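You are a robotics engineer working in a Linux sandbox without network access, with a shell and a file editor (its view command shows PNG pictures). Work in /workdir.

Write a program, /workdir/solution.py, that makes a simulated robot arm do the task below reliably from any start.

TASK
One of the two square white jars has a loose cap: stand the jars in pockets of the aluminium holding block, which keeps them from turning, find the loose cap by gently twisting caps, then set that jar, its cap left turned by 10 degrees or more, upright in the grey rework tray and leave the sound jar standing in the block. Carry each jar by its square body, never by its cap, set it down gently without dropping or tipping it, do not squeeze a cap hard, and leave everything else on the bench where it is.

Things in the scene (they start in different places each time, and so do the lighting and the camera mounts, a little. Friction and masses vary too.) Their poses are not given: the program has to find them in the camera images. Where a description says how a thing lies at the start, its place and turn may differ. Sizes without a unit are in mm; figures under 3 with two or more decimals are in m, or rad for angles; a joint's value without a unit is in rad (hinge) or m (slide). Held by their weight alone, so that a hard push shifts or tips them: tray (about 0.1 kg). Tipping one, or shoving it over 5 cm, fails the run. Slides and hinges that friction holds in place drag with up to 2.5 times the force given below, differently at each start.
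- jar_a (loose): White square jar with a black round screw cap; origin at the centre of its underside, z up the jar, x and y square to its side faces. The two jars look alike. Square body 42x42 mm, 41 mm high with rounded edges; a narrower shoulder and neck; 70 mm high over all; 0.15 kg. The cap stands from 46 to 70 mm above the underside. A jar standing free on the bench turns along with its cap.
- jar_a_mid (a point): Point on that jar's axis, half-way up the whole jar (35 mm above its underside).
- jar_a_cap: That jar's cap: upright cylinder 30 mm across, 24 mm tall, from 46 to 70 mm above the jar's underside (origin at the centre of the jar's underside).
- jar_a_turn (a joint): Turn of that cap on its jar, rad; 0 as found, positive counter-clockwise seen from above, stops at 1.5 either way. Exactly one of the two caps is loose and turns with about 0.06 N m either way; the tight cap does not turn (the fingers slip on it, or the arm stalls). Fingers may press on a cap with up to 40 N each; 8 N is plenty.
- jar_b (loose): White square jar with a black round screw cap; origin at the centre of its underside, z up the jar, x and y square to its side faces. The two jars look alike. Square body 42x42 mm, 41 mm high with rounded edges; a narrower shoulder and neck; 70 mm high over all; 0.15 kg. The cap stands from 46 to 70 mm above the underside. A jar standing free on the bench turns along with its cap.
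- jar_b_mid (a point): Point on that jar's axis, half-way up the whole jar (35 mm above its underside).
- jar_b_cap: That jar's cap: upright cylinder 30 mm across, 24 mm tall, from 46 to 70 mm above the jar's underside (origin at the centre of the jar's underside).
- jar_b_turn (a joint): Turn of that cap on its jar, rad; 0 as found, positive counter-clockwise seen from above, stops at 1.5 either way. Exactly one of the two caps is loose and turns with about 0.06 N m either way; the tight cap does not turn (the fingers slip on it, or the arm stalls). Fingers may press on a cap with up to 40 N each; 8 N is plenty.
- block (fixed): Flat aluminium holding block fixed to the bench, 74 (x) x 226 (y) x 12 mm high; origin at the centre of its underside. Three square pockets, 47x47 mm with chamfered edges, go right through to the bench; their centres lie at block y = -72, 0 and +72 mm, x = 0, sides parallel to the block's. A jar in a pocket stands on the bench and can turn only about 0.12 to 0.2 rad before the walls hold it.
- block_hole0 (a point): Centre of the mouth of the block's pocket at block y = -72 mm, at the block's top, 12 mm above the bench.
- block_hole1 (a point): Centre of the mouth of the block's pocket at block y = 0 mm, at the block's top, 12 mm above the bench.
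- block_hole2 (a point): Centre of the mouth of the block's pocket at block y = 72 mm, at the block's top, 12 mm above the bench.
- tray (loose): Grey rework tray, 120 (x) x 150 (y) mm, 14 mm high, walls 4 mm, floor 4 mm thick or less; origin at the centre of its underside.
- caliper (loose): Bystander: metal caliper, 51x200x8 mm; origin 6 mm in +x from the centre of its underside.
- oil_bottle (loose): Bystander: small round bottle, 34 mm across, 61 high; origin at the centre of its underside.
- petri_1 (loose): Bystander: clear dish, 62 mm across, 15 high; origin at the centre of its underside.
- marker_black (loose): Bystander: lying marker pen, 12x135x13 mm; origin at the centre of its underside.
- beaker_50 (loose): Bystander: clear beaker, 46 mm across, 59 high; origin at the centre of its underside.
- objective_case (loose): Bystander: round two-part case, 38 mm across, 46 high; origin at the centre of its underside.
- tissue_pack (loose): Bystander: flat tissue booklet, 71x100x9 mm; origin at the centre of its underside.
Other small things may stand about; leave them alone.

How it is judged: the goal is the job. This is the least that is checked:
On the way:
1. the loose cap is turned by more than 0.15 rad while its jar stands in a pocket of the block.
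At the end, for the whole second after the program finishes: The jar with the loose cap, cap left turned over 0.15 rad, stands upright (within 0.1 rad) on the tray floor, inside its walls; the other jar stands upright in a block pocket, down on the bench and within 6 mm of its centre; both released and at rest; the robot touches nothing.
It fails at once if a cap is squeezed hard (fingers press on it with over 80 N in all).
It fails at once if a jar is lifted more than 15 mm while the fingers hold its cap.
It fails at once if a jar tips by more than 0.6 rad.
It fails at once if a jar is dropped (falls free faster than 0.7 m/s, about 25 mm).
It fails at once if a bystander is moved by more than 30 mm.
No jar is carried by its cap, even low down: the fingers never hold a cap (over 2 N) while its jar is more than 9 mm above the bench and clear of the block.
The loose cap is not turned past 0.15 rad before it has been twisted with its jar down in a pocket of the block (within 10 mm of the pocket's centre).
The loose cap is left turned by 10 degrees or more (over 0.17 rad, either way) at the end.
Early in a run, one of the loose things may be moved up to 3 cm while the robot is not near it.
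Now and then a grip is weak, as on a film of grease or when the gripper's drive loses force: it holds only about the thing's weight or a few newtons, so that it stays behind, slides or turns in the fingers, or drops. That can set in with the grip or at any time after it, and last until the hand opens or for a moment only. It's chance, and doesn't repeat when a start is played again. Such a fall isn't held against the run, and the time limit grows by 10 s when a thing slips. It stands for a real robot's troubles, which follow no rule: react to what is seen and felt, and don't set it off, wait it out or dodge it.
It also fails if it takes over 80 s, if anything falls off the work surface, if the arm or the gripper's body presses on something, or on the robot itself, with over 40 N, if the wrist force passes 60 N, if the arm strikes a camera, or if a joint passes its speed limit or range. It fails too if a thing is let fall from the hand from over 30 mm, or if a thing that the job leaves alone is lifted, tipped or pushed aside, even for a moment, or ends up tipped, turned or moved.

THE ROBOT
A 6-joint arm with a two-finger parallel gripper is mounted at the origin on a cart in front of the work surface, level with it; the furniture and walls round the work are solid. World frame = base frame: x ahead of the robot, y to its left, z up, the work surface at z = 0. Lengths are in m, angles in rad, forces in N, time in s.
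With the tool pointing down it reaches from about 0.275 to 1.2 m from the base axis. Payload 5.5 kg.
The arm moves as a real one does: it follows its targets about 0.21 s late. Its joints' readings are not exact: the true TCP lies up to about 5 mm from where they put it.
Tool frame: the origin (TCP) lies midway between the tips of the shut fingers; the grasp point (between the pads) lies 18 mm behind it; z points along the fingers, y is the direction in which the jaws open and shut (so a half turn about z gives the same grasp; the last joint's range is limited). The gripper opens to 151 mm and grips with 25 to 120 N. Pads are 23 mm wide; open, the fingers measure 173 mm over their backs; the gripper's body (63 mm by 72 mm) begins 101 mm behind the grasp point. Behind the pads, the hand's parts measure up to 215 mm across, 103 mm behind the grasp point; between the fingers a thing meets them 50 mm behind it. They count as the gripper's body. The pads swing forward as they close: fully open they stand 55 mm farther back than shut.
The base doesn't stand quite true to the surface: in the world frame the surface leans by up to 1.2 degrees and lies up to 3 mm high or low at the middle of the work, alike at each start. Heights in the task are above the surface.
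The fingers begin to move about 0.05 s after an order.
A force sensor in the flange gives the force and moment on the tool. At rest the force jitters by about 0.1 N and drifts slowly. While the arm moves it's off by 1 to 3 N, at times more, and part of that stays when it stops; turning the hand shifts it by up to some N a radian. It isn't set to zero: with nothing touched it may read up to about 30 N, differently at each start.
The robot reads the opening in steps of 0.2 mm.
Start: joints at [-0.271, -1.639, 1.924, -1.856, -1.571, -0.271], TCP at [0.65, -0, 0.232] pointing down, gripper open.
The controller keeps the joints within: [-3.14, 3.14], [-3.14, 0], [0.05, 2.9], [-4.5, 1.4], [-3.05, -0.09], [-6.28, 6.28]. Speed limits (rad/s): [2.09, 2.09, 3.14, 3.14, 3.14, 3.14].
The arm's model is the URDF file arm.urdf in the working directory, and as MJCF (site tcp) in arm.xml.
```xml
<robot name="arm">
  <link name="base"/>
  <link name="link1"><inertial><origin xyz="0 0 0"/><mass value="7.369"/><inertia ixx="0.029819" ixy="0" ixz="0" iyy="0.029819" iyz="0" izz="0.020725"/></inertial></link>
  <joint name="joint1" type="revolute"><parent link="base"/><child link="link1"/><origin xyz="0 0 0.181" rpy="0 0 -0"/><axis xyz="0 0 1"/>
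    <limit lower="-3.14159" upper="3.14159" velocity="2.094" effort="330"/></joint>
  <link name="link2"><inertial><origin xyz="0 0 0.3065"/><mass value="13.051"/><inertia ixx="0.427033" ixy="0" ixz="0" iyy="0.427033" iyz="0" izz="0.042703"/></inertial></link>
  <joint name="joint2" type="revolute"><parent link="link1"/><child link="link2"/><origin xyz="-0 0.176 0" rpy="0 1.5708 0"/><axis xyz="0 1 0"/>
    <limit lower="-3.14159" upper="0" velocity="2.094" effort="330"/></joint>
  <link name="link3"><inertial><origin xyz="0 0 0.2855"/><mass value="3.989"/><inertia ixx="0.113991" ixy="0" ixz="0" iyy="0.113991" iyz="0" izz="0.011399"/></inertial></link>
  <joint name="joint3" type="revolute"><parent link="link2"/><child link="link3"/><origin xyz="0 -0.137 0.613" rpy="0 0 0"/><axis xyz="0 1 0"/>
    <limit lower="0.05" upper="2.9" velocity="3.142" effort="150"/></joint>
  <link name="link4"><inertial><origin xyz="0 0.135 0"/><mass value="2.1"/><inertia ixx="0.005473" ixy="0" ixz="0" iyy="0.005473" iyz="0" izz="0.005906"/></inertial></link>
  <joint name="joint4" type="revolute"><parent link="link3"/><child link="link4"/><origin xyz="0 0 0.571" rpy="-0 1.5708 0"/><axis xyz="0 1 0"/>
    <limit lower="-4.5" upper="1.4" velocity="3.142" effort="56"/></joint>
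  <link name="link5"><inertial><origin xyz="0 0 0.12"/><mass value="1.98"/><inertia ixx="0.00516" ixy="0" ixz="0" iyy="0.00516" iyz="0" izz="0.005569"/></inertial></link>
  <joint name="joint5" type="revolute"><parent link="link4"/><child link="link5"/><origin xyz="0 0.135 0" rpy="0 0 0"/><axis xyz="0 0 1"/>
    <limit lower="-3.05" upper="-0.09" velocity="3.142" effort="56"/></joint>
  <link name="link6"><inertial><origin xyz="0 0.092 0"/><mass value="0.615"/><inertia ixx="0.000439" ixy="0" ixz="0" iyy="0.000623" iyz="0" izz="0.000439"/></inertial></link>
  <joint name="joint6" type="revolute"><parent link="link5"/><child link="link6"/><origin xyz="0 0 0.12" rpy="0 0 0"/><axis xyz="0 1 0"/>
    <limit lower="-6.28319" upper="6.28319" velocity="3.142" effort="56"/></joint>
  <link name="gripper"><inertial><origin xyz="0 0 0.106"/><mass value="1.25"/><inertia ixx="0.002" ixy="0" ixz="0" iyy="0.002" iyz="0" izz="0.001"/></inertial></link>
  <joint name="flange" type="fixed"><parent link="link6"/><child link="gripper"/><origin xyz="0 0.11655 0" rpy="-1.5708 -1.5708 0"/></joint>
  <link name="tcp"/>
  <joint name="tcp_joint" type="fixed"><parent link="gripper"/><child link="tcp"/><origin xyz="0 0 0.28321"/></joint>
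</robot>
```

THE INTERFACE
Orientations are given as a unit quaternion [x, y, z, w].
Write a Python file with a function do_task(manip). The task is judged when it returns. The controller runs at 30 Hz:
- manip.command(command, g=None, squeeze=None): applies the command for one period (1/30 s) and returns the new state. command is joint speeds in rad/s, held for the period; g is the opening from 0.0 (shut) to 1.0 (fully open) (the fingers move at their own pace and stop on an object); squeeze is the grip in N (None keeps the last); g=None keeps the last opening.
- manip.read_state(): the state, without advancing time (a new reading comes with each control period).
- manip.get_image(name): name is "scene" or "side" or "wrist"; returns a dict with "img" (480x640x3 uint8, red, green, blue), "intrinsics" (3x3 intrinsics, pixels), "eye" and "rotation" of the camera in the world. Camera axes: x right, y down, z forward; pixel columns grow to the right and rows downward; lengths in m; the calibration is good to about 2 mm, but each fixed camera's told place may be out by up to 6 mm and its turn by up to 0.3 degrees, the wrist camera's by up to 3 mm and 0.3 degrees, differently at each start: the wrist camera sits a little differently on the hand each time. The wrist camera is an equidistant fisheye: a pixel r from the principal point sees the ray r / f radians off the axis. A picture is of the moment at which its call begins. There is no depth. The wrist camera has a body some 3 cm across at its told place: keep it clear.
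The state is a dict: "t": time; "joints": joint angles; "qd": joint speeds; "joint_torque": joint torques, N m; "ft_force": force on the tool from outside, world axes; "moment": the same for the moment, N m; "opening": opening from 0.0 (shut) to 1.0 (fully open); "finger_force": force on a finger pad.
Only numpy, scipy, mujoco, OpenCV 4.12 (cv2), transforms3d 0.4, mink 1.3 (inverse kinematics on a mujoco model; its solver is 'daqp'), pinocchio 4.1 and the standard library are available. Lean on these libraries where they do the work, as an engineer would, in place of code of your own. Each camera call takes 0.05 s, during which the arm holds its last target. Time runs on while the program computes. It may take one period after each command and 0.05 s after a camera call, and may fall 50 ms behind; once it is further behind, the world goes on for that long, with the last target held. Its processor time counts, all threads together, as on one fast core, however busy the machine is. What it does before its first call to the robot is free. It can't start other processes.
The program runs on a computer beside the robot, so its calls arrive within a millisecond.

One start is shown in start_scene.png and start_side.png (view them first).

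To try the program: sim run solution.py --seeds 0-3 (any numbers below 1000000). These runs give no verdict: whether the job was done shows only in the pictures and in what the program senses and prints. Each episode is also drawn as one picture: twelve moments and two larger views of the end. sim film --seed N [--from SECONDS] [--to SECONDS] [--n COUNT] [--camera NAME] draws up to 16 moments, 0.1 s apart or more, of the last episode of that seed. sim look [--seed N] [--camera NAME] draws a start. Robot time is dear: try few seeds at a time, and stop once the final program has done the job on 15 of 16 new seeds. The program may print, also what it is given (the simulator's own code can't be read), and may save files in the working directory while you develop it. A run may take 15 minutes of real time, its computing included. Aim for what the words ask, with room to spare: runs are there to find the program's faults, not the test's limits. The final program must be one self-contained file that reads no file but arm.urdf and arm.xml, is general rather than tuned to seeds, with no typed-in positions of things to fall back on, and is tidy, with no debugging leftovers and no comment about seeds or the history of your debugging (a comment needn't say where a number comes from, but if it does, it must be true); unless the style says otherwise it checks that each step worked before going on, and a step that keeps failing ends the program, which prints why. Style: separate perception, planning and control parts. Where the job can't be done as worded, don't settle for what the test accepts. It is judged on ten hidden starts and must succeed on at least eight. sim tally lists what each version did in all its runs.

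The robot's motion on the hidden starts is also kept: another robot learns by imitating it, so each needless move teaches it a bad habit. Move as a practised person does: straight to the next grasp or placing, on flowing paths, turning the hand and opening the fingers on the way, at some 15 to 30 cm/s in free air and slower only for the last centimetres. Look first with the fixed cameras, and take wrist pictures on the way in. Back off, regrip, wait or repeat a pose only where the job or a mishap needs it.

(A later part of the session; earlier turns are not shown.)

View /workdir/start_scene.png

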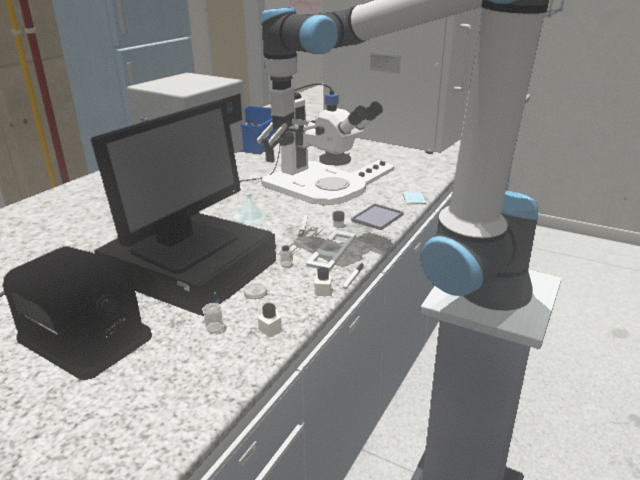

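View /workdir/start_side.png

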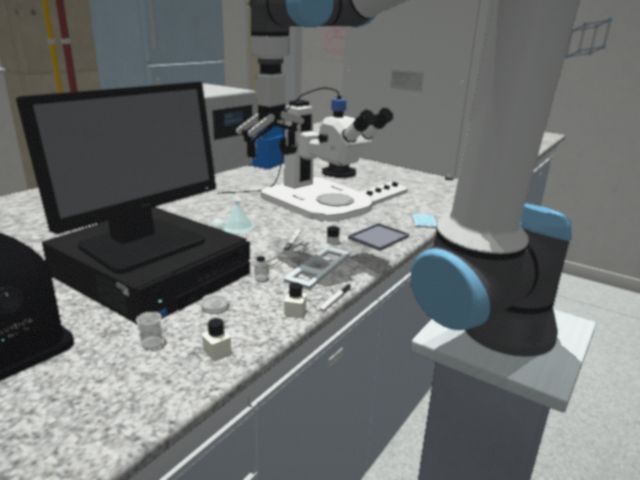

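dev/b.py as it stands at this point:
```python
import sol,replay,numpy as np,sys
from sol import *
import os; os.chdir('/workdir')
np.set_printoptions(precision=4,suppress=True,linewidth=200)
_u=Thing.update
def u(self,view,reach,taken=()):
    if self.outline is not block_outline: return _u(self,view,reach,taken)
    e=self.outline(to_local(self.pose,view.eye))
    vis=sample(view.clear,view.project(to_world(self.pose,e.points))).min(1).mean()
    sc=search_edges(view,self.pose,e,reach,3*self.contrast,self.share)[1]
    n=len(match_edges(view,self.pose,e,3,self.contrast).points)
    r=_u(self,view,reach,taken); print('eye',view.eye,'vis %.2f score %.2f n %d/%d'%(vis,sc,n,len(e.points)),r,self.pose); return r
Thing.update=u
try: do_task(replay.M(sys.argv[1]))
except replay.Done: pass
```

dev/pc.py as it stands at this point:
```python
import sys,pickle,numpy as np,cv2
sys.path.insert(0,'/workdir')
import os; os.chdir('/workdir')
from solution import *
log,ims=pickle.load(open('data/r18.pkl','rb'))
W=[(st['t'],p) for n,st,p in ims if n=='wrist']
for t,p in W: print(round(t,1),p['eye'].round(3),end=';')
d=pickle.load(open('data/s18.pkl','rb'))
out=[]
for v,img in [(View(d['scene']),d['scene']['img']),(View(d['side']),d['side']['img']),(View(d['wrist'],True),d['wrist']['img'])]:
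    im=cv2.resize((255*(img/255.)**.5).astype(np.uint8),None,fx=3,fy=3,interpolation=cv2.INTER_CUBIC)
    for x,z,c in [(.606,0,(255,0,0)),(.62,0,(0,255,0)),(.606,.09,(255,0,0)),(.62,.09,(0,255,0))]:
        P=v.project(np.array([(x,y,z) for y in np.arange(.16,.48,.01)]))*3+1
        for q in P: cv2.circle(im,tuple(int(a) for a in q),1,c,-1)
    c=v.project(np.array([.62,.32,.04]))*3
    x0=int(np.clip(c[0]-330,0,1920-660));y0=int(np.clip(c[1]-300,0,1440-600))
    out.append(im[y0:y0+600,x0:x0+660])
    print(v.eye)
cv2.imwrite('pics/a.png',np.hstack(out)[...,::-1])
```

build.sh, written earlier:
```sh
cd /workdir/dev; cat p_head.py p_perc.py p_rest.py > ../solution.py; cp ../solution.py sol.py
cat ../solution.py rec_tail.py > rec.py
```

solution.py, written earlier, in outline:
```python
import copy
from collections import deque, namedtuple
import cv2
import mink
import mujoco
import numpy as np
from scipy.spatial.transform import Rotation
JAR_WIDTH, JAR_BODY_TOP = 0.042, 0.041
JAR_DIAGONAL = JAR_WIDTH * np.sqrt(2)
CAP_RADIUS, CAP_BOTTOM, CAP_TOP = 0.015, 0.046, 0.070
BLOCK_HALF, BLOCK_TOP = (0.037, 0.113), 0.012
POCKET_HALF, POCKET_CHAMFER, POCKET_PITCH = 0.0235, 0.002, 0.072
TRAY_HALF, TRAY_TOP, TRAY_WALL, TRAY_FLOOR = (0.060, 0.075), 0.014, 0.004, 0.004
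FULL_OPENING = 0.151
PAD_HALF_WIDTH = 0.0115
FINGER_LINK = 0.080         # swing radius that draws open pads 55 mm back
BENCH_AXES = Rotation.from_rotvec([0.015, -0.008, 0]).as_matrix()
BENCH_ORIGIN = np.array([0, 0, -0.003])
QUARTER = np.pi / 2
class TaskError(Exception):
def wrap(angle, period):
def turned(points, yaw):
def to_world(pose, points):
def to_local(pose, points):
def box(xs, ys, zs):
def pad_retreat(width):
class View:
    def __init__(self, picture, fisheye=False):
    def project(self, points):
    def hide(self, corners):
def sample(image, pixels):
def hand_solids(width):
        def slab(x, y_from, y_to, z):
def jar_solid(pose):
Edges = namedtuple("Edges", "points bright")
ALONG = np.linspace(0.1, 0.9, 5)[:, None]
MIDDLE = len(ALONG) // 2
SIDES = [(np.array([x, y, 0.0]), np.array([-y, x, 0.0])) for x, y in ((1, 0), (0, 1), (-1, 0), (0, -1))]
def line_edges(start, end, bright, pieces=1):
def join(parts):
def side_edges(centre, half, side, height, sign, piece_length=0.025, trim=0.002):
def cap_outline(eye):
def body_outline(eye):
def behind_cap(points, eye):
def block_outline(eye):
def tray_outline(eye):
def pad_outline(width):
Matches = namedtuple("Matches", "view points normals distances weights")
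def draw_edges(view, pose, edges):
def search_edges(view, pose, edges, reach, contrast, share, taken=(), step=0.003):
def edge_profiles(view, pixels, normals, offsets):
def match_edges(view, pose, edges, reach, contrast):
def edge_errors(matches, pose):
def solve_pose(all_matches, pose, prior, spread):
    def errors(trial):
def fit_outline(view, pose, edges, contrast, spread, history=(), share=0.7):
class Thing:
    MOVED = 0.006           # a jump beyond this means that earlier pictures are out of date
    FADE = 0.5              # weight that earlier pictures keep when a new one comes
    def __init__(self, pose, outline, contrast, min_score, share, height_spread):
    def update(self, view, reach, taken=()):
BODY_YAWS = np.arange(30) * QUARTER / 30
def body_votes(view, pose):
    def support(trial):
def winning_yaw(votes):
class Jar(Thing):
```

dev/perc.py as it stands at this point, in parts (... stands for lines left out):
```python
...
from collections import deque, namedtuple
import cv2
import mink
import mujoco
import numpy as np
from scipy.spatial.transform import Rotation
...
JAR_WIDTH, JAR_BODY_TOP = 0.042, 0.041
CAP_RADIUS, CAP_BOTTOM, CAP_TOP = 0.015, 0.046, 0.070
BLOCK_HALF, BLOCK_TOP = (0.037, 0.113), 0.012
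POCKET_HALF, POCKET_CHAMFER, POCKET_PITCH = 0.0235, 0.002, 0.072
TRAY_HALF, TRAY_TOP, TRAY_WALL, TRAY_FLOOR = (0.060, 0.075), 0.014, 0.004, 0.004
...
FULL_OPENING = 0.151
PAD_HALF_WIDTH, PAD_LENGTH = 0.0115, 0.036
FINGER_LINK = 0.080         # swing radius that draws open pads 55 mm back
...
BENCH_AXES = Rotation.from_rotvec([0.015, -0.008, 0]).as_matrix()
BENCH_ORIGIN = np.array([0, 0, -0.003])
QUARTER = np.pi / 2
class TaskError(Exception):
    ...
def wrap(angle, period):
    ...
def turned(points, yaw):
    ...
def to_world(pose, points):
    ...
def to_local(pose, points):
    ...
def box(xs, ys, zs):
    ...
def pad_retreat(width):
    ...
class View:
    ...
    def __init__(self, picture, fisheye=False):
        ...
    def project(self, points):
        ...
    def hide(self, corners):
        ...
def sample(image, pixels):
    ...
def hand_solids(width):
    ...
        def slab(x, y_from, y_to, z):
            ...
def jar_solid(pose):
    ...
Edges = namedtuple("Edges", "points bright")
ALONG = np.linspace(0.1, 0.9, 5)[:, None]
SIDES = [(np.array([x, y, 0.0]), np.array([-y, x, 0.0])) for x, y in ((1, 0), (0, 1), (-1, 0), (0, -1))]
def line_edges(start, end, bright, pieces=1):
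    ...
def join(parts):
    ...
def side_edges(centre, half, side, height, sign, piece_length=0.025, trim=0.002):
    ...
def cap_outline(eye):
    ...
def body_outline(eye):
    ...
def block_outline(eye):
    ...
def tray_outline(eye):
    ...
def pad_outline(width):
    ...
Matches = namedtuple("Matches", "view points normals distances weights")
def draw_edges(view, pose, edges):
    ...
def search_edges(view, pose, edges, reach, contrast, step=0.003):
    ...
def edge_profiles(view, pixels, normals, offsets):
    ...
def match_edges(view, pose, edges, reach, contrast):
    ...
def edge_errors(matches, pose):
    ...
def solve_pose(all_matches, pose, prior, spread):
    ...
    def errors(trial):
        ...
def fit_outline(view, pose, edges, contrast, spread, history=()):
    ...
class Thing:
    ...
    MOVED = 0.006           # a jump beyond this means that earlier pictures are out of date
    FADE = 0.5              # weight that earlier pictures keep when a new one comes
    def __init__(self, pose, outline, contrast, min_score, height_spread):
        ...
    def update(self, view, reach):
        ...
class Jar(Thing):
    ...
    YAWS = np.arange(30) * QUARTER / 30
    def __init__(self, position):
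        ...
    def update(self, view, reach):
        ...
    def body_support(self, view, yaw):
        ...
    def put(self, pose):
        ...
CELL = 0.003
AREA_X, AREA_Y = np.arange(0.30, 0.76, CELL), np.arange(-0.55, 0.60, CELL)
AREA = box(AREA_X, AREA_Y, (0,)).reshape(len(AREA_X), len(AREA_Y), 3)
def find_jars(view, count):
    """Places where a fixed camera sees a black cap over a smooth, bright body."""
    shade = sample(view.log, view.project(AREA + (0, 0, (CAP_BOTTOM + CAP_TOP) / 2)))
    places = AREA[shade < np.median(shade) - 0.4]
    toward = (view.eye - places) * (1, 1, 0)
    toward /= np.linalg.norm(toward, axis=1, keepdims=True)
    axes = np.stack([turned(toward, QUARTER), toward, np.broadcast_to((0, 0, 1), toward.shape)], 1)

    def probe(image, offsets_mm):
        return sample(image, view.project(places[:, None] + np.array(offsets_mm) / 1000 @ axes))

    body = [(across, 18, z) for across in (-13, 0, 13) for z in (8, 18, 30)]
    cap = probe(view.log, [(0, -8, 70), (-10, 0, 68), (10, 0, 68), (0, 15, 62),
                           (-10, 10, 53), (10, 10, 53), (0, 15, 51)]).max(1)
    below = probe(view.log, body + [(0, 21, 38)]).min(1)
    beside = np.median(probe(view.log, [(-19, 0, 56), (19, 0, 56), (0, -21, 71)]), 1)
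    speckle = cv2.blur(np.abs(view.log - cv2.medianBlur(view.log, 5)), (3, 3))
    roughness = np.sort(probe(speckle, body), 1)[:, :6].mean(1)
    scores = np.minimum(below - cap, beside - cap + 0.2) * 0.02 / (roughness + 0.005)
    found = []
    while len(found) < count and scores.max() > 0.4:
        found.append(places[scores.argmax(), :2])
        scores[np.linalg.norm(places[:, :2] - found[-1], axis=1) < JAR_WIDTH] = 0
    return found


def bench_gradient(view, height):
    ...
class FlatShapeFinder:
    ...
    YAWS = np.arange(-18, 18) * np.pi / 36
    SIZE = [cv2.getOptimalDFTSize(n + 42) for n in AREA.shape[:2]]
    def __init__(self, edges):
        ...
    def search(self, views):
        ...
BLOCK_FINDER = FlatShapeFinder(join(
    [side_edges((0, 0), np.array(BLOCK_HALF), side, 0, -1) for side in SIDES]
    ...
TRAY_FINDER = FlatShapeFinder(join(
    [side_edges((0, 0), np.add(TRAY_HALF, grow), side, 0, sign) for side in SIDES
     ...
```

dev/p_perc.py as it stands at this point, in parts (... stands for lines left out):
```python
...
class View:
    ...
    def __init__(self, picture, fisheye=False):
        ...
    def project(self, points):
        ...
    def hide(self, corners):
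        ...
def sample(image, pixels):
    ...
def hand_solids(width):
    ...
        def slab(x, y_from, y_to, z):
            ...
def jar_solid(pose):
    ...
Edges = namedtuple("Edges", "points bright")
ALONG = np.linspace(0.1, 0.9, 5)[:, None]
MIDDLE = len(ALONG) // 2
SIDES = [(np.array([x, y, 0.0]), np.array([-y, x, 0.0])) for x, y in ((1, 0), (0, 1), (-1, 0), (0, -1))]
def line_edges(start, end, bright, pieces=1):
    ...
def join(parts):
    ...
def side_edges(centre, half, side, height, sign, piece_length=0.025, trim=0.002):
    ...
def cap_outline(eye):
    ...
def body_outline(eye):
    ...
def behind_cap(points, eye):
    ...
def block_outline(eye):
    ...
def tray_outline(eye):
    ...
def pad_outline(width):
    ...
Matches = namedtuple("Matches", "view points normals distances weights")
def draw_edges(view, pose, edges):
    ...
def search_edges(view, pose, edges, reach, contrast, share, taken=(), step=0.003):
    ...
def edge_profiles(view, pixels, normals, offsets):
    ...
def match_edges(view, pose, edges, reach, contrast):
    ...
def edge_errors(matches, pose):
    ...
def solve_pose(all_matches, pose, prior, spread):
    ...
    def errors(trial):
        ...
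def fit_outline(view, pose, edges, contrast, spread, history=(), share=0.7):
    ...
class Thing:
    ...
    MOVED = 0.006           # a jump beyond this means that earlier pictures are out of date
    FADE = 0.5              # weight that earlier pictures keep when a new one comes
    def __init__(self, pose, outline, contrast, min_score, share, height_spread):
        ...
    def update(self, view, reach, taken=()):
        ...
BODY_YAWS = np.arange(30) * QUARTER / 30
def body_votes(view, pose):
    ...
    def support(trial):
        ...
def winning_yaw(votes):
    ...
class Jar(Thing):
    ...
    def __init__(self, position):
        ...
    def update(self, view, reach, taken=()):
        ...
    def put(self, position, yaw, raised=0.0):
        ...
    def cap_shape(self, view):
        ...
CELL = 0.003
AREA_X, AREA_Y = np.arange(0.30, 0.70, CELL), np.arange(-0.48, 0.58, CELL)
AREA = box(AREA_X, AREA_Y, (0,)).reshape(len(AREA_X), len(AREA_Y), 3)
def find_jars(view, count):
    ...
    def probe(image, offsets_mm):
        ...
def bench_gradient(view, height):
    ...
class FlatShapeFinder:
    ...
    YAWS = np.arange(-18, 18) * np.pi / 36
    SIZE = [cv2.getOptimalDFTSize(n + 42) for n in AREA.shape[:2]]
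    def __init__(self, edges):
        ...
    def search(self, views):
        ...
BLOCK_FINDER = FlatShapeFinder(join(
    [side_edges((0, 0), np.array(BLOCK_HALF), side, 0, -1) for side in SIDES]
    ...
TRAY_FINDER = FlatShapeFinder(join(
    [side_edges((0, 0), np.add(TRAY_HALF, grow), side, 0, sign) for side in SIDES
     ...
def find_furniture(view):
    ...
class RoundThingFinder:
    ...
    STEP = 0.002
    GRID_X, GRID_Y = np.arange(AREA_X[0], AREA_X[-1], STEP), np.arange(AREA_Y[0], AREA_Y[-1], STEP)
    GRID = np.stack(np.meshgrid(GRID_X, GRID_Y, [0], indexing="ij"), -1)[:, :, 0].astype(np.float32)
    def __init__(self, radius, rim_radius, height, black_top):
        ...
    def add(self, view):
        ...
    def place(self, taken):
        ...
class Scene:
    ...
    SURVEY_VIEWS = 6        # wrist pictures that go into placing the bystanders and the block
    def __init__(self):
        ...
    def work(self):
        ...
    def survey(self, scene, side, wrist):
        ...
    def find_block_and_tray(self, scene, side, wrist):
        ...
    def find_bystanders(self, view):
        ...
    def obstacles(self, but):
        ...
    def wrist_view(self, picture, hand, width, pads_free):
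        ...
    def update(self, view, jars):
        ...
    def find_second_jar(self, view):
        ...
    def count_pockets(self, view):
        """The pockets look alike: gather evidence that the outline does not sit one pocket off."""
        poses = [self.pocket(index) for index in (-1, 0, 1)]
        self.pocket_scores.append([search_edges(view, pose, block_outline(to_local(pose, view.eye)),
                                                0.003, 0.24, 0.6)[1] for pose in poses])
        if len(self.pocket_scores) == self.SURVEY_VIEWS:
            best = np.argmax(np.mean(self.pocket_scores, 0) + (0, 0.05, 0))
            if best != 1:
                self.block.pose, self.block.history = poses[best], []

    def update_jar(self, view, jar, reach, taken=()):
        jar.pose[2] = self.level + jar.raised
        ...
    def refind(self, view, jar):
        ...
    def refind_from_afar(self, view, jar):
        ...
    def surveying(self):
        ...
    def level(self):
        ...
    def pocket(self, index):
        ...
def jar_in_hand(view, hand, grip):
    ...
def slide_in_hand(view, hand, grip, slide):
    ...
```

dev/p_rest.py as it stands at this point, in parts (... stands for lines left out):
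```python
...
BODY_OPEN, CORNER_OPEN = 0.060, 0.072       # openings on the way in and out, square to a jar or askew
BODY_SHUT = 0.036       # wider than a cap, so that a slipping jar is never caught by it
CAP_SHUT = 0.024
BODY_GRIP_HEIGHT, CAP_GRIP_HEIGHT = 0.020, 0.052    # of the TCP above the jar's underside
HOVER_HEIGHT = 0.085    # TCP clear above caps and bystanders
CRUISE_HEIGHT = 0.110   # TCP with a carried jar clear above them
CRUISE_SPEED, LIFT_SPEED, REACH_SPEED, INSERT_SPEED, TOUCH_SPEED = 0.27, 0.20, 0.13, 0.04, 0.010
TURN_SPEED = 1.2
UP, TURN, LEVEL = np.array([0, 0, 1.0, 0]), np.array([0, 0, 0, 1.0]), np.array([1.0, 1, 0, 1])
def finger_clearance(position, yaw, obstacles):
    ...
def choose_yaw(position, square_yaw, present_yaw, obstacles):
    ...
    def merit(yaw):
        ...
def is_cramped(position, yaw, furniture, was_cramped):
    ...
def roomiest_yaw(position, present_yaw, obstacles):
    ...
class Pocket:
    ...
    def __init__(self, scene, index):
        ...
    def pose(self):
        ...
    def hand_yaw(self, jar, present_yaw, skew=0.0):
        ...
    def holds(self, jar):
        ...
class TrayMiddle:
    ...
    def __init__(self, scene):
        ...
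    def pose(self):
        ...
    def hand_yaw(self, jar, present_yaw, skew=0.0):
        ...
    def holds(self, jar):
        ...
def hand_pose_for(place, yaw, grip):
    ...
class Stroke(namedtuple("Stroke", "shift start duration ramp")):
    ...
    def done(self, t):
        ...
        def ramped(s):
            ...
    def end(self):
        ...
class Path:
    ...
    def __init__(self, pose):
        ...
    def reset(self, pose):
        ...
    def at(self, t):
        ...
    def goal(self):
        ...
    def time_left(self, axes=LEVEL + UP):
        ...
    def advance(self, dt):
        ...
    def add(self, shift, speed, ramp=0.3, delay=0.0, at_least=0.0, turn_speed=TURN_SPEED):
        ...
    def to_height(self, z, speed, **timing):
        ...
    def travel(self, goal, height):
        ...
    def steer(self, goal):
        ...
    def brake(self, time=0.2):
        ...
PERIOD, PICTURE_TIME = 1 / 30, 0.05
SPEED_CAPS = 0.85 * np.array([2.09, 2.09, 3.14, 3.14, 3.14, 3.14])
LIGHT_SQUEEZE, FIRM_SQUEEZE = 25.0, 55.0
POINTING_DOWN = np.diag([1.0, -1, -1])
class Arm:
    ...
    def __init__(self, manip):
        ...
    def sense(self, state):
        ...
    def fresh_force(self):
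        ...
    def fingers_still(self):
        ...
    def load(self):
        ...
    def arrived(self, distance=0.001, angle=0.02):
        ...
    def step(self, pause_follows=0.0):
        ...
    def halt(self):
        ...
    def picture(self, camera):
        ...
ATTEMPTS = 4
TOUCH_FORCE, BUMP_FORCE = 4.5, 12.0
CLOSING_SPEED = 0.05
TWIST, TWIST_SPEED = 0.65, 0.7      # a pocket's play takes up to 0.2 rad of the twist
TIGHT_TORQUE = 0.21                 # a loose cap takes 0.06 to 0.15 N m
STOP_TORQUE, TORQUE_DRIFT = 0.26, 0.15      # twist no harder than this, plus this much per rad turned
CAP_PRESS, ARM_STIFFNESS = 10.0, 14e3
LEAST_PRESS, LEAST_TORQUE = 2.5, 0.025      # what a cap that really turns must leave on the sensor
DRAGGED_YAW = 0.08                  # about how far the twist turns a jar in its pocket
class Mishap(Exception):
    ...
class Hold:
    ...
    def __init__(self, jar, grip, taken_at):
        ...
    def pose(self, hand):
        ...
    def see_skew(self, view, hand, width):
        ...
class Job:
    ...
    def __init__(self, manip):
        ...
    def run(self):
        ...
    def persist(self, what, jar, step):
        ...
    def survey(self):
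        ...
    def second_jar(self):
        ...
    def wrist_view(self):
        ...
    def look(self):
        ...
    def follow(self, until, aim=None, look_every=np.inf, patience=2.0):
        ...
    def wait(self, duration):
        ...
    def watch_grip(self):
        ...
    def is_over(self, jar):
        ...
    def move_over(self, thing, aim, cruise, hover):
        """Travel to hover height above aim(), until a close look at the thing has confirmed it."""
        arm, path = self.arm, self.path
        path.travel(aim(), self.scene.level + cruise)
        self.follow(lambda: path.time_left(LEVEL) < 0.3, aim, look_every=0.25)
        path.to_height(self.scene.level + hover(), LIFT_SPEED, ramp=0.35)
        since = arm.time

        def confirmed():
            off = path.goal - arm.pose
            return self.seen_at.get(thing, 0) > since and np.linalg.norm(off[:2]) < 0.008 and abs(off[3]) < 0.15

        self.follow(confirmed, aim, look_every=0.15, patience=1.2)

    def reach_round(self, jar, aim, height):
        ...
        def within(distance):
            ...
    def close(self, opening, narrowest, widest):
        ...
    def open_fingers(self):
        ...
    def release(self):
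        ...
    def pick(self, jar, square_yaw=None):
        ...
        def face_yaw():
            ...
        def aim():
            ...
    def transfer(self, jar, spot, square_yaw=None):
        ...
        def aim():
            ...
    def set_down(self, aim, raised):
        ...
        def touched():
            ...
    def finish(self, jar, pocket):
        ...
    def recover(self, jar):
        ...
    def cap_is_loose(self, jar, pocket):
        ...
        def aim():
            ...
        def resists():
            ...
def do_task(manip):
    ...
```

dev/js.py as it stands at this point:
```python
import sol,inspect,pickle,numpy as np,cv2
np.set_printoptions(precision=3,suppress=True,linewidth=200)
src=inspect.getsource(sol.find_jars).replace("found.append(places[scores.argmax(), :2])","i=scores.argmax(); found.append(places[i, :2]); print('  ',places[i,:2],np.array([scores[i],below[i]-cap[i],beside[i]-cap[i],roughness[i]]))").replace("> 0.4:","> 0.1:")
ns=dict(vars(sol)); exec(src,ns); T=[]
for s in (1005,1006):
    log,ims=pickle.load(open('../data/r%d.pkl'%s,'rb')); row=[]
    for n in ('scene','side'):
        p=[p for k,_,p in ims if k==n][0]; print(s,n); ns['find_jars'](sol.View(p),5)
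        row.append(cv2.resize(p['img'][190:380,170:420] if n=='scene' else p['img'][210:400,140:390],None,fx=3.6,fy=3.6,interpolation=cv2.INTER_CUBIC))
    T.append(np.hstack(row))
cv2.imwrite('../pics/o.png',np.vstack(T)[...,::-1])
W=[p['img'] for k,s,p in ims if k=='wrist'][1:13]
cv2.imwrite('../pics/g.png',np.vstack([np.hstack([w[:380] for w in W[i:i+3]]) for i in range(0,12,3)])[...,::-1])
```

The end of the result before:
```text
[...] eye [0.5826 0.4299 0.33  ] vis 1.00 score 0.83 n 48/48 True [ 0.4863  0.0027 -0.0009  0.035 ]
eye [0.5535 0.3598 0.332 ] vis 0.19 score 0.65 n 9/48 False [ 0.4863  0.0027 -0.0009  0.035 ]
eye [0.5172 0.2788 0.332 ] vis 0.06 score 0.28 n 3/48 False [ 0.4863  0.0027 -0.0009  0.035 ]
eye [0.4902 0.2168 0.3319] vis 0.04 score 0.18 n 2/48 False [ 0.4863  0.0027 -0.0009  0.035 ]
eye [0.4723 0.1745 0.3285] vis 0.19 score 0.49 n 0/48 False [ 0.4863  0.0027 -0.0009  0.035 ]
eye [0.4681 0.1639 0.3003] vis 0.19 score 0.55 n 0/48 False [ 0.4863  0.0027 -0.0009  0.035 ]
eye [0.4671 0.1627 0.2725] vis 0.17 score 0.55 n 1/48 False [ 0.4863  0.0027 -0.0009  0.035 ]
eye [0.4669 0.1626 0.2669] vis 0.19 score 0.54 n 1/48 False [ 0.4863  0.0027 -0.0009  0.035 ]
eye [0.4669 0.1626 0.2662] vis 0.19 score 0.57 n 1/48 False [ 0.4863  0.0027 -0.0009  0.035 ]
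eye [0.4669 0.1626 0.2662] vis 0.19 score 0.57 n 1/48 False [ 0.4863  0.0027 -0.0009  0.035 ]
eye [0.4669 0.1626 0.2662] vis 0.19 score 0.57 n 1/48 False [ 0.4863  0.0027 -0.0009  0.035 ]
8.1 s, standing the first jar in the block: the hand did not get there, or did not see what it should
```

```bash
cd /workdir; python - <<'E'
def sub(s,a,b):
    assert s.count(a)==1,(s.count(a),a); return s.replace(a,b)
p=open('dev/p_perc.py').read()
p=sub(p,'''        found = []
        for finder in self.round_finders:
            taken = [jar.pose[:2] for jar in self.jars] + [place for place, _ in found]
            found.append((finder.place(taken), finder.radius))
''','''        taken = [jar.pose[:2] for jar in self.jars] + [self.pocket(k)[:2] for k in np.linspace(-1, 1, 5)]
        found = []
        for finder in self.round_finders:
            found.append((finder.place(taken + [place for place, _ in found]), finder.radius))
''')
p=sub(p,'''            if best != 1:
                self.block.pose, self.block.history = poses[best], []
''','''            if best != 1:
                self.block.pose, self.block.history = poses[best], []
            else:
                self.block.share = 0.15     # from now on, a view of one end is enough to refine it
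''')
open('dev/p_perc.py','w').write(p)
r=open('dev/p_rest.py').read()
r=sub(r,'''        since = arm.time

        def confirmed''','''        since = 0 if thing is self.scene.block else arm.time    # the block cannot have moved

        def confirmed''')
r=sub(r,"until a close look at the thing has confirmed it.","and see that the thing is still there.")
open('dev/p_rest.py','w').write(r)
E
sh dev/build.sh; cd dev; python b.py 3003 2>&1 | tail -22
cat > by.py <<'E'
import sol,replay,numpy as np,sys,pickle,os
os.chdir('/workdir')
import sol_3b89 as old
np.set_printoptions(precision=3,suppress=True,linewidth=200)
for seed in list(range(24))+[1005,1006,3003]:
    row=[]
    for S in (old,sol):
        log,ims=pickle.load(open('data/r%d.pkl'%seed,'rb'))
        m=replay.M(seed); j=S.Job(m)
        try:
            j.survey(); j.pick(j.scene.jars[0])
        except Exception as e: pass
        row.append(np.array([p for p,_ in j.scene.bystanders]).ravel())
    if row[0].shape!=row[1].shape or abs(row[0]-row[1]).max()>.005: print(seed,*row)
E
python by.py
```

```text
eye [0.6278 0.1546 0.4151] vis 0.79 score 0.81 n 37/48 True [ 0.489   0.002  -0.      0.0343]
eye [0.6018 0.229  0.3943] vis 0.96 score 0.85 n 46/48 True [ 0.4884  0.0021 -0.0005  0.0346]
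eye [0.6013 0.3055 0.3738] vis 1.00 score 0.80 n 48/48 True [ 0.4878  0.0021 -0.0011  0.0352]
eye [0.6015 0.3882 0.3532] vis 0.73 score 0.84 n 35/48 True [ 0.4871  0.0021 -0.0016  0.0382]
eye [0.6005 0.4419 0.3399] vis 0.56 score 0.85 n 27/48 True [ 0.4867  0.0022 -0.0017  0.0397]
eye [0.5985 0.4692 0.3277] vis 0.50 score 0.85 n 24/48 True [ 0.4864  0.0026 -0.0014  0.0391]
eye [0.5979 0.4725 0.3021] vis 0.40 score 0.83 n 19/48 True [ 0.4863  0.003  -0.0012  0.038 ]
eye [0.5975 0.4728 0.2654] vis 0.21 score 0.81 n 10/48 True [ 0.4863  0.0031 -0.0011  0.0366]
eye [0.5967 0.4727 0.2479] vis 0.15 score 0.83 n 7/48 True [ 0.4862  0.0031 -0.001   0.0348]
eye [0.5963 0.4701 0.3006] vis 0.42 score 0.84 n 20/48 True [ 0.486   0.0031 -0.0011  0.0334]
eye [0.5826 0.4299 0.33  ] vis 1.00 score 0.83 n 48/48 True [ 0.4863  0.0025 -0.001   0.0348]
eye [0.5535 0.3598 0.332 ] vis 0.19 score 0.84 n 9/48 True [ 0.4867  0.0032 -0.0004  0.037 ]
eye [0.5172 0.2788 0.332 ] vis 0.06 score 0.65 n 3/48 False [ 0.4867  0.0032 -0.0004  0.037 ]
eye [0.4902 0.2168 0.3319] vis 0.04 score 0.46 n 2/48 False [ 0.4867  0.0032 -0.0004  0.037 ]
eye [0.4723 0.1745 0.3285] vis 0.19 score 0.66 n 0/48 True [ 0.4863 -0.0003 -0.0018  0.0375]
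eye [0.4681 0.1639 0.3003] vis 0.19 score 0.73 n 6/48 True [ 0.4881 -0.0001 -0.0012  0.0154]
eye [0.4671 0.1627 0.2725] vis 0.19 score 0.75 n 7/48 True [ 0.4903  0.0002 -0.0001  0.0328]
eye [0.4669 0.1626 0.2669] vis 0.21 score 0.79 n 9/48 True [0.4905 0.0004 0.0003 0.0347]
eye [0.4669 0.1626 0.2662] vis 0.19 score 0.77 n 9/48 True [0.4905 0.0005 0.0004 0.035 ]
eye [0.4669 0.1626 0.2662] vis 0.19 score 0.77 n 9/48 True [0.4905 0.0005 0.0005 0.0349]
eye [0.4669 0.1626 0.2662] vis 0.19 score 0.77 n 9/48 True [0.4905 0.0005 0.0006 0.0346]
8.1 s, standing the first jar in the block: the hand did not get there, or did not see what it should
3003 [ 0.566  0.138  0.516  0.01   0.584 -0.146] [ 0.566  0.138  0.578  0.328  0.584 -0.146]
```

```bash
cd /workdir; md5sum solution.py; awk 'length>120' solution.py; sim run solution.py --seeds 3003-3007
```

```text
ddcb1f8ba9e56d6b61a12b2c0193193f  solution.py
seed 3003: ran (24.1 s)
  peaks (forces smoothed over 0.04 s; joint_speed as a share of its limit): {'wrist_N': 16.24, 'joint_speed': 0.34}
  printed:
    17.5 s, cap twisted by 0.60 rad: 0.080 N m, press 7.3 N
    Done: the jar with the loose cap stands in the tray.
seed 3004: ran (27.75 s)
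  peaks (forces smoothed over 0.04 s; joint_speed as a share of its limit): {'wrist_N': 17.08, 'joint_speed': 0.37}
  printed:
    9.6 s, standing the second jar in the block: the grip is too weak
    16.5 s, cap twisted by 0.08 rad: 0.339 N m, press 12.1 N
    20.5 s, cap twisted by 0.60 rad: 0.106 N m, press 10.3 N
    Done: the jar with the loose cap stands in the tray.
seed 3005: stopped at 20.89 s: the arm or the gripper's body pressed on something with over 40 N (gripper body/arm wrist3 on stereo_microscope_c9) (20.89 s)
  peaks (forces smoothed over 0.04 s; joint_speed as a share of its limit): {'wrist_N': 47.1, 'joint_speed': 0.34}
  printed:
    17.5 s, cap twisted by 0.60 rad: 0.055 N m, press 9.1 N
seed 3006: ran (27.4 s)
  peaks (forces smoothed over 0.04 s; joint_speed as a share of its limit): {'wrist_N': 15.73, 'joint_speed': 0.4}
  printed:
    16.5 s, cap twisted by 0.14 rad: 0.354 N m, press 10.8 N
    20.5 s, cap twisted by 0.60 rad: 0.048 N m, press 6.8 N
    Done: the jar with the loose cap stands in the tray.
seed 3007: ran (26.75 s)
  peaks (forces smoothed over 0.04 s; joint_speed as a share of its limit): {'wrist_N': 16.88, 'joint_speed': 0.54}
  printed:
    15.8 s, cap twisted by 0.07 rad: 0.287 N m, press 11.7 N
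    19.8 s, cap twisted by 0.60 rad: 0.123 N m, press 10.9 N
    Done: the jar with the loose cap stands in the tray.
seed 3003 drawn, picture: /workdir/pics/film_105_3003.png
seed 3004 drawn, picture: /workdir/pics/film_105_3004.png
seed 3005 drawn, picture: /workdir/pics/film_105_3005.png
seed 3006 drawn, picture: /workdir/pics/film_105_3006.png
seed 3007 drawn, picture: /workdir/pics/film_105_3007.png
5 run
```

View /workdir/pics/film_105_3005.png

```bash
cd /workdir; cat arm.xml | head -80; sim film --seed 3005 --from 20.3 --to 20.9 --n 4 --camera side;  sim film --seed 3005 --from 20.3 --to 20.9 --n 4 --camera wrist
```

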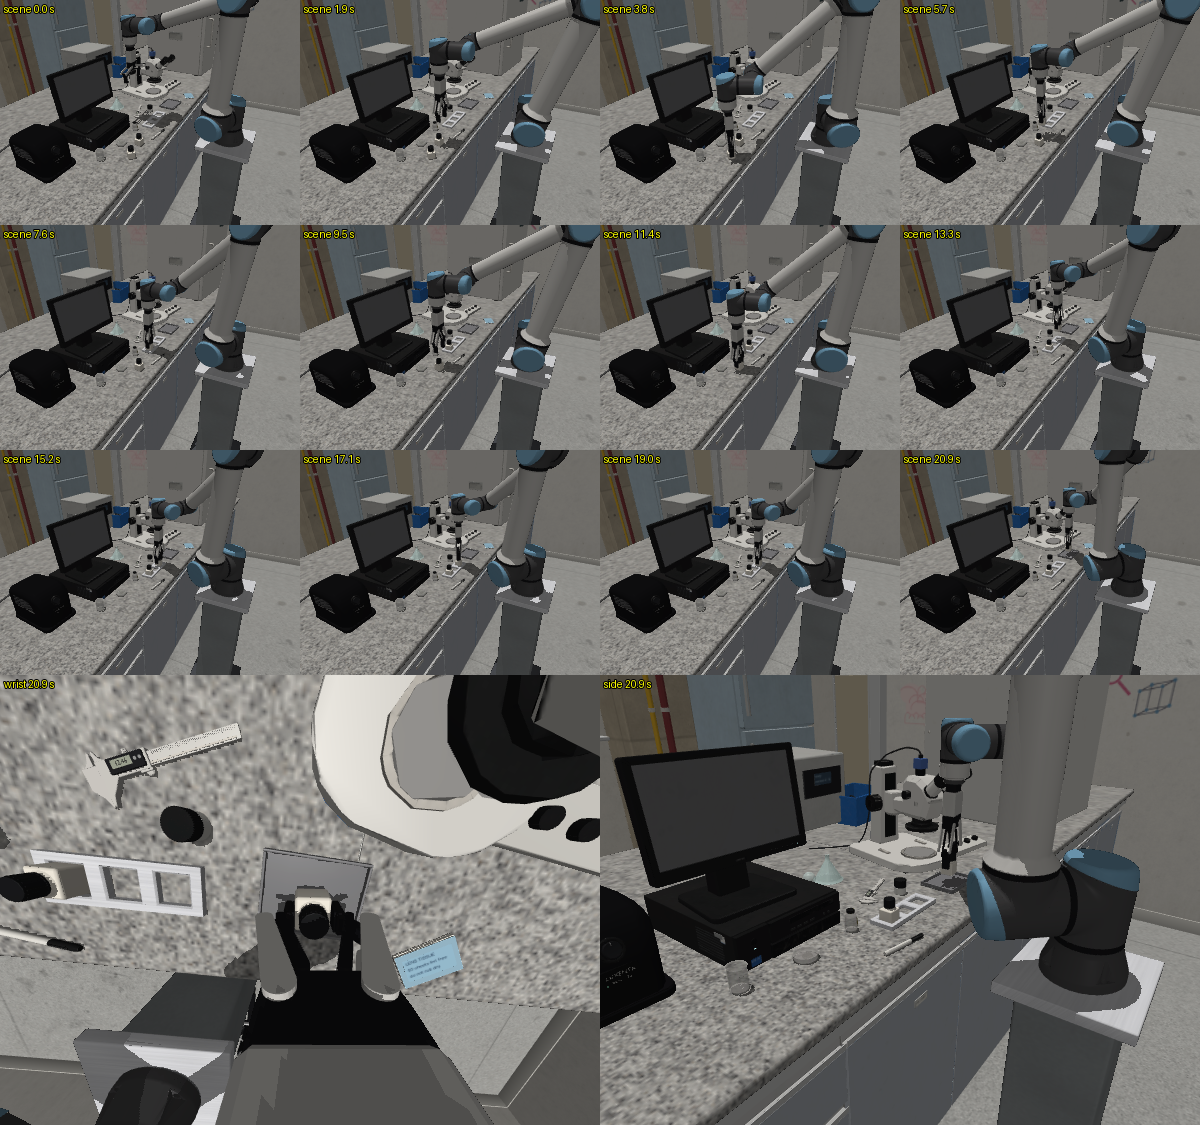

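```text
<mujoco model="arm">
  <compiler angle="radian" eulerseq="XYZ"/>
  <worldbody>
    <body name="link1" pos="0 0 0.181" euler="0 0 -0">
      <joint name="joint1" axis="0 0 1" range="-3.14159 3.14159" armature="7.42"/>
      <inertial pos="0 0 0" mass="7.369" fullinertia="0.029819 0.029819 0.020725 0 0 0"/>
      <body name="link2" pos="-0 0.176 0" euler="0 1.5708 0">
        <joint name="joint2" axis="0 1 0" range="-3.14159 0" armature="7.43"/>
        <inertial pos="0 0 0.3065" mass="13.051" fullinertia="0.427033 0.427033 0.042703 0 0 0"/>
        <body name="link3" pos="0 -0.137 0.613" euler="0 0 0">
          <joint name="joint3" axis="0 1 0" range="0.05 2.9" armature="2.79"/>
          <inertial pos="0 0 0.2855" mass="3.989" fullinertia="0.113991 0.113991 0.011399 0 0 0"/>
          <body name="link4" pos="0 0 0.571" euler="-0 1.5708 0">
            <joint name="joint4" axis="0 1 0" range="-4.5 1.4" armature="0.85"/>
            <inertial pos="0 0.135 0" mass="2.1" fullinertia="0.005473 0.005473 0.005906 0 0 0"/>
            <body name="link5" pos="0 0.135 0" euler="0 0 0">
              <joint name="joint5" axis="0 0 1" range="-3.05 -0.09" armature="0.842"/>
              <inertial pos="0 0 0.12" mass="1.98" fullinertia="0.00516 0.00516 0.005569 0 0 0"/>
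              <body name="link6" pos="0 0 0.12" euler="0 0 0">
                <joint name="joint6" axis="0 1 0" range="-6.28319 6.28319" armature="0.833"/>
                <inertial pos="0 0.092 0" mass="0.615" fullinertia="0.000439 0.000623 0.000439 0 0 0"/>
                <body name="gripper" pos="0 0.11655 0" euler="-1.5708 -1.5708 0">
                  <inertial pos="0 0 0.106" mass="1.25" diaginertia="0.002 0.002 0.001"/>
                  <site name="tcp" pos="0 0 0.28321"/>
                </body>
              </body>
            </body>
          </body>
        </body>
      </body>
    </body>
  </worldbody>
</mujoco>picture: /workdir/pics/part_2_3005.png
picture: /workdir/pics/part_3_3005.png
```

```bash
cd /workdir; cat > dev/pc.py <<'E'
import sys,pickle,numpy as np,cv2
sys.path.insert(0,'/workdir')
import os; os.chdir('/workdir')
from solution import *
rows=[]
for seed in (18,3,7):
    d=pickle.load(open('data/s%02d.pkl'%seed,'rb'))
    out=[]
    for k in ('scene','side','wrist'):
        v=View(d[k],k=='wrist'); img=d[k]['img']
        c=v.project(np.array([.62,-.3,.27])); s=5 if k=='scene' else 4 if k=='side' else 2
        h=600//s; x0=int(np.clip(c[0]-h/2,0,640-h));y0=int(np.clip(c[1]-h/2,0,480-h))
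        out.append(cv2.resize((255*(img[y0:y0+h,x0:x0+h]/255.)**.7).astype(np.uint8),None,fx=s,fy=s,interpolation=cv2.INTER_CUBIC))
        print(seed,k,x0,y0,s)
    rows.append(np.hstack(out))
cv2.imwrite('pics/a.png',np.vstack(rows[:2])[...,::-1])
E
python dev/pc.py
```

View /workdir/pics/a.png

View /workdir/pics/part_2_3005.png

```text
18 scene 275 72 5
18 side 268 50 4
18 wrist 340 143 2
3 scene 280 71 5
3 side 274 54 4
3 wrist 340 143 2
7 scene 275 76 5
7 side 269 59 4
7 wrist 340 143 2
```

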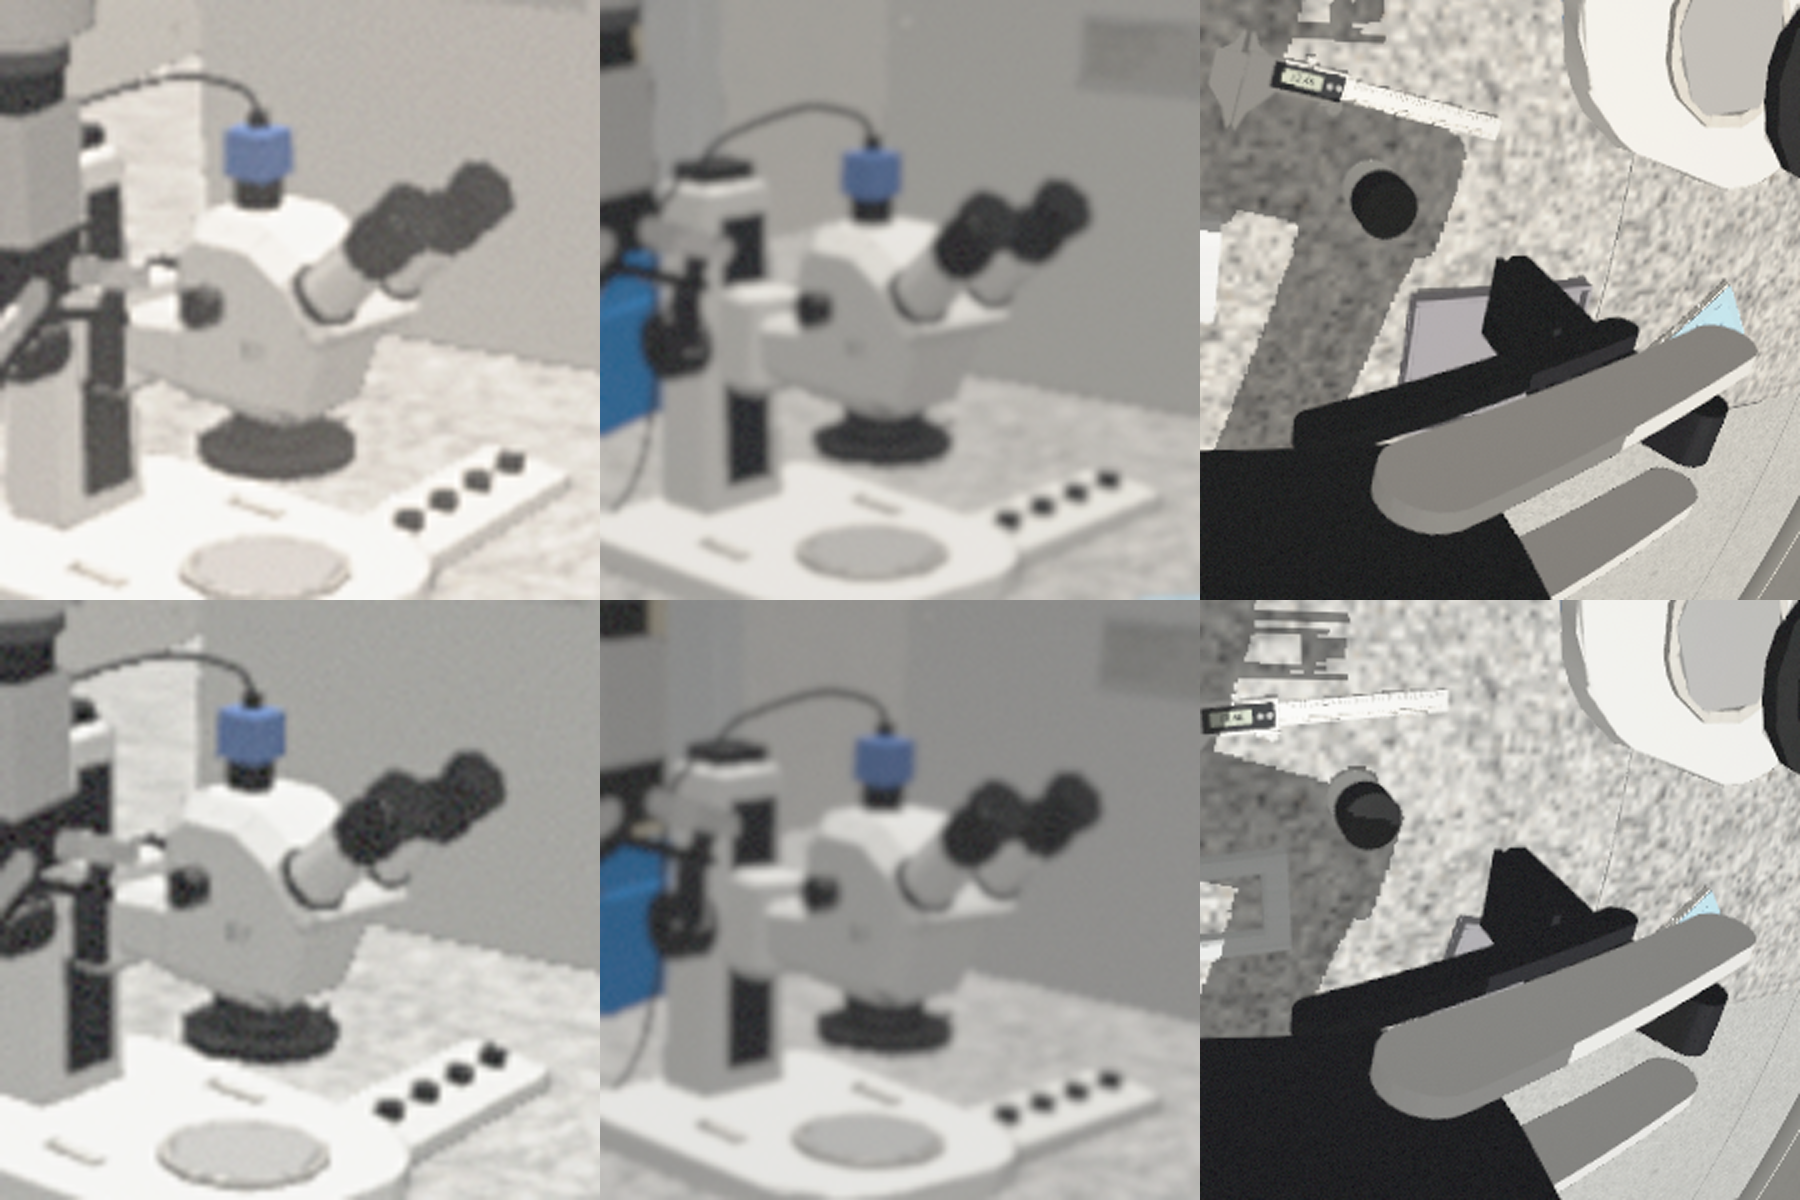

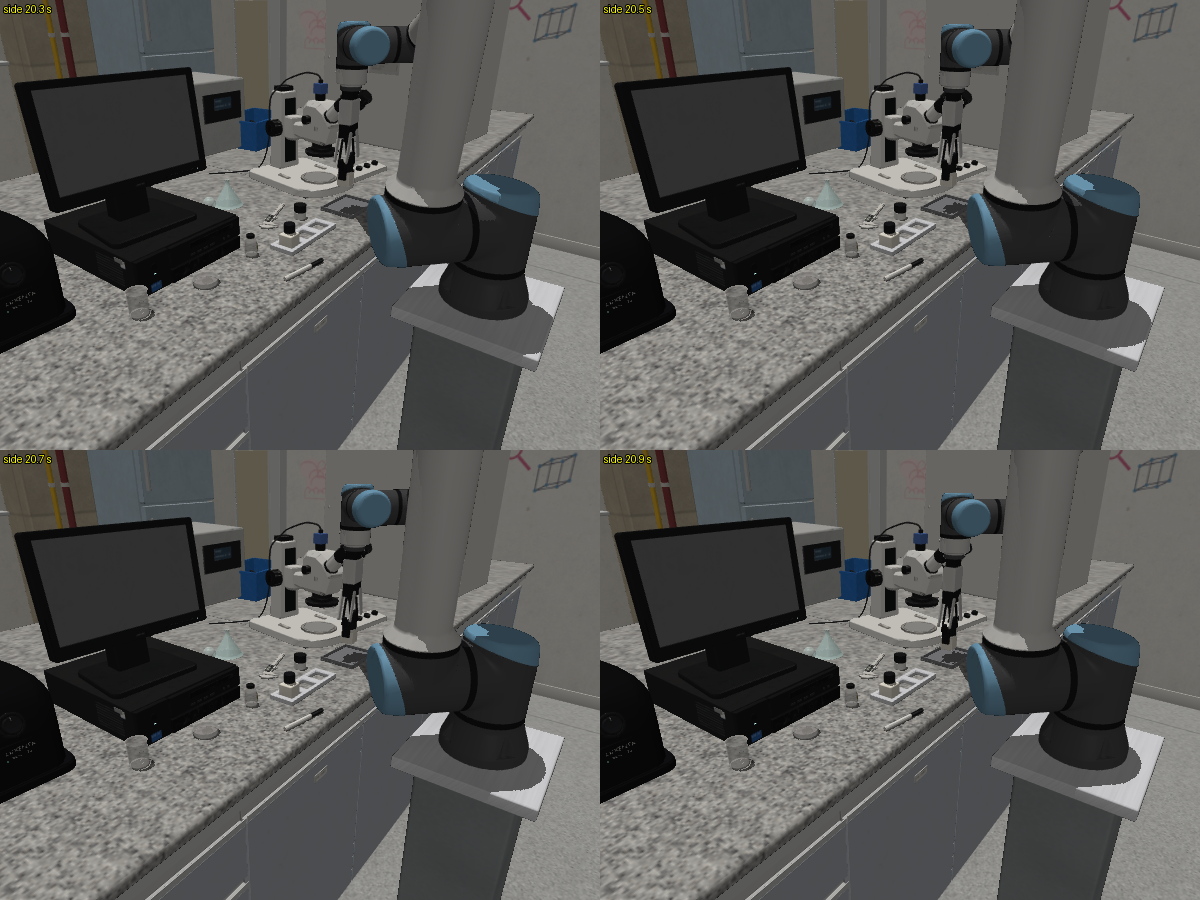

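```bash
cd /workdir; cat > dev/pc.py <<'E'
import sys,pickle,numpy as np,cv2
sys.path.insert(0,'/workdir')
import os; os.chdir('/workdir')
from solution import *
from scipy.optimize import least_squares
np.set_printoptions(precision=3,suppress=True,linewidth=200)
obs={18:{'scene':(275,72,5,0,0),'side':(268,50,4,600,0)},3:{'scene':(280,71,5,0,600),'side':(274,54,4,600,600)}}
pts={'L':{18:[(405,212),(985,220)],3:[(400,799),(995,810)]},'R':{18:[(478,192),(1060,208)],3:[(471,783),(1071,800)]},'ring':{18:[(277,445),(882,438)],3:[(261,1030),(884,1027)]}}
for n,P in pts.items():
    vs=[]
    for s in P:
        d=pickle.load(open('data/s%02d.pkl'%s,'rb'))
        for k,q in zip(('scene','side'),P[s]):
            x0,y0,sc,ox,oy=obs[s][k]; vs.append((View(d[k]),np.array([(q[0]-ox+.5)/sc+x0-.5,(q[1]-oy+.5)/sc+y0-.5])))
    r=least_squares(lambda p:np.concatenate([v.project(p)-q for v,q in vs]),[.6,-.3,.3]); print(n,r.x,r.fun)
def drain(g):
    try:
        while True: next(g)
    except StopIteration as e: return e.value
T=[]
for s in range(24):
    d=pickle.load(open('data/s%02d.pkl'%s,'rb'))
    T.append(drain(TRAY_FINDER.search([View(d['scene']),View(d['side'])]))[0])
T=np.array(T); print(T[T[:,0].argsort()])
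E
python dev/pc.py
cat > dev/t.py <<'E'

_sv=Job.second_jar
def sv(self):
    print('tray',self.scene.tray.pose); raise TaskError('dbg')
Job.transfer=lambda self,*a: sv(self)
E
cat solution.py dev/t.py > dev/dbg.py; sim run dev/dbg.py --seeds 3005
```

```text
L [ 0.551 -0.303  0.345] [-1.195 -1.154  0.77  -2.107  0.696  1.974 -0.443  1.416]
R [ 0.529 -0.373  0.345] [-1.088 -1.457  0.443 -2.045  1.418  1.522 -0.873  1.992]
ring [ 0.676 -0.363  0.146] [-0.917 -1.467  0.516 -1.506  1.279  1.273 -0.974  1.667]
[[ 0.396 -0.243  0.    -0.262]
 [ 0.402 -0.234  0.    -0.175]
 [ 0.405 -0.225  0.     0.175]
 [ 0.408 -0.27   0.    -0.175]
 [ 0.408 -0.3    0.    -0.087]
 [ 0.408 -0.27   0.    -0.262]
 [ 0.414 -0.213  0.     0.175]
 [ 0.414 -0.246  0.     0.175]
 [ 0.414 -0.222  0.    -0.175]
 [ 0.42  -0.336  0.    -0.087]
 [ 0.423 -0.237  0.     0.175]
 [ 0.426 -0.222  0.     0.087]
 [ 0.429 -0.225  0.     0.   ]
 [ 0.447 -0.195  0.    -0.087]
 [ 0.45  -0.255  0.     0.087]
 [ 0.45  -0.288  0.    -0.175]
 [ 0.453 -0.273  0.     0.175]
 [ 0.453 -0.279  0.     0.   ]
 [ 0.459 -0.231  0.    -0.087]
 [ 0.462 -0.228  0.    -0.175]
 [ 0.465 -0.279  0.     0.262]
 [ 0.468 -0.315  0.    -0.175]
 [ 0.474 -0.237  0.    -0.087]
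 [ 0.489 -0.198  0.     0.087]]
seed 3005: ran (5.43 s)
  peaks (forces smoothed over 0.04 s; joint_speed as a share of its limit): {'wrist_N': 7.22, 'joint_speed': 0.26}
  printed:
    tray [ 5.07999979e-01 -2.79308250e-01  4.65199369e-04 -3.98063628e-02]
    Stopped: dbg
seed 3005 drawn, picture: /workdir/pics/film_106_3005.png
1 run
```

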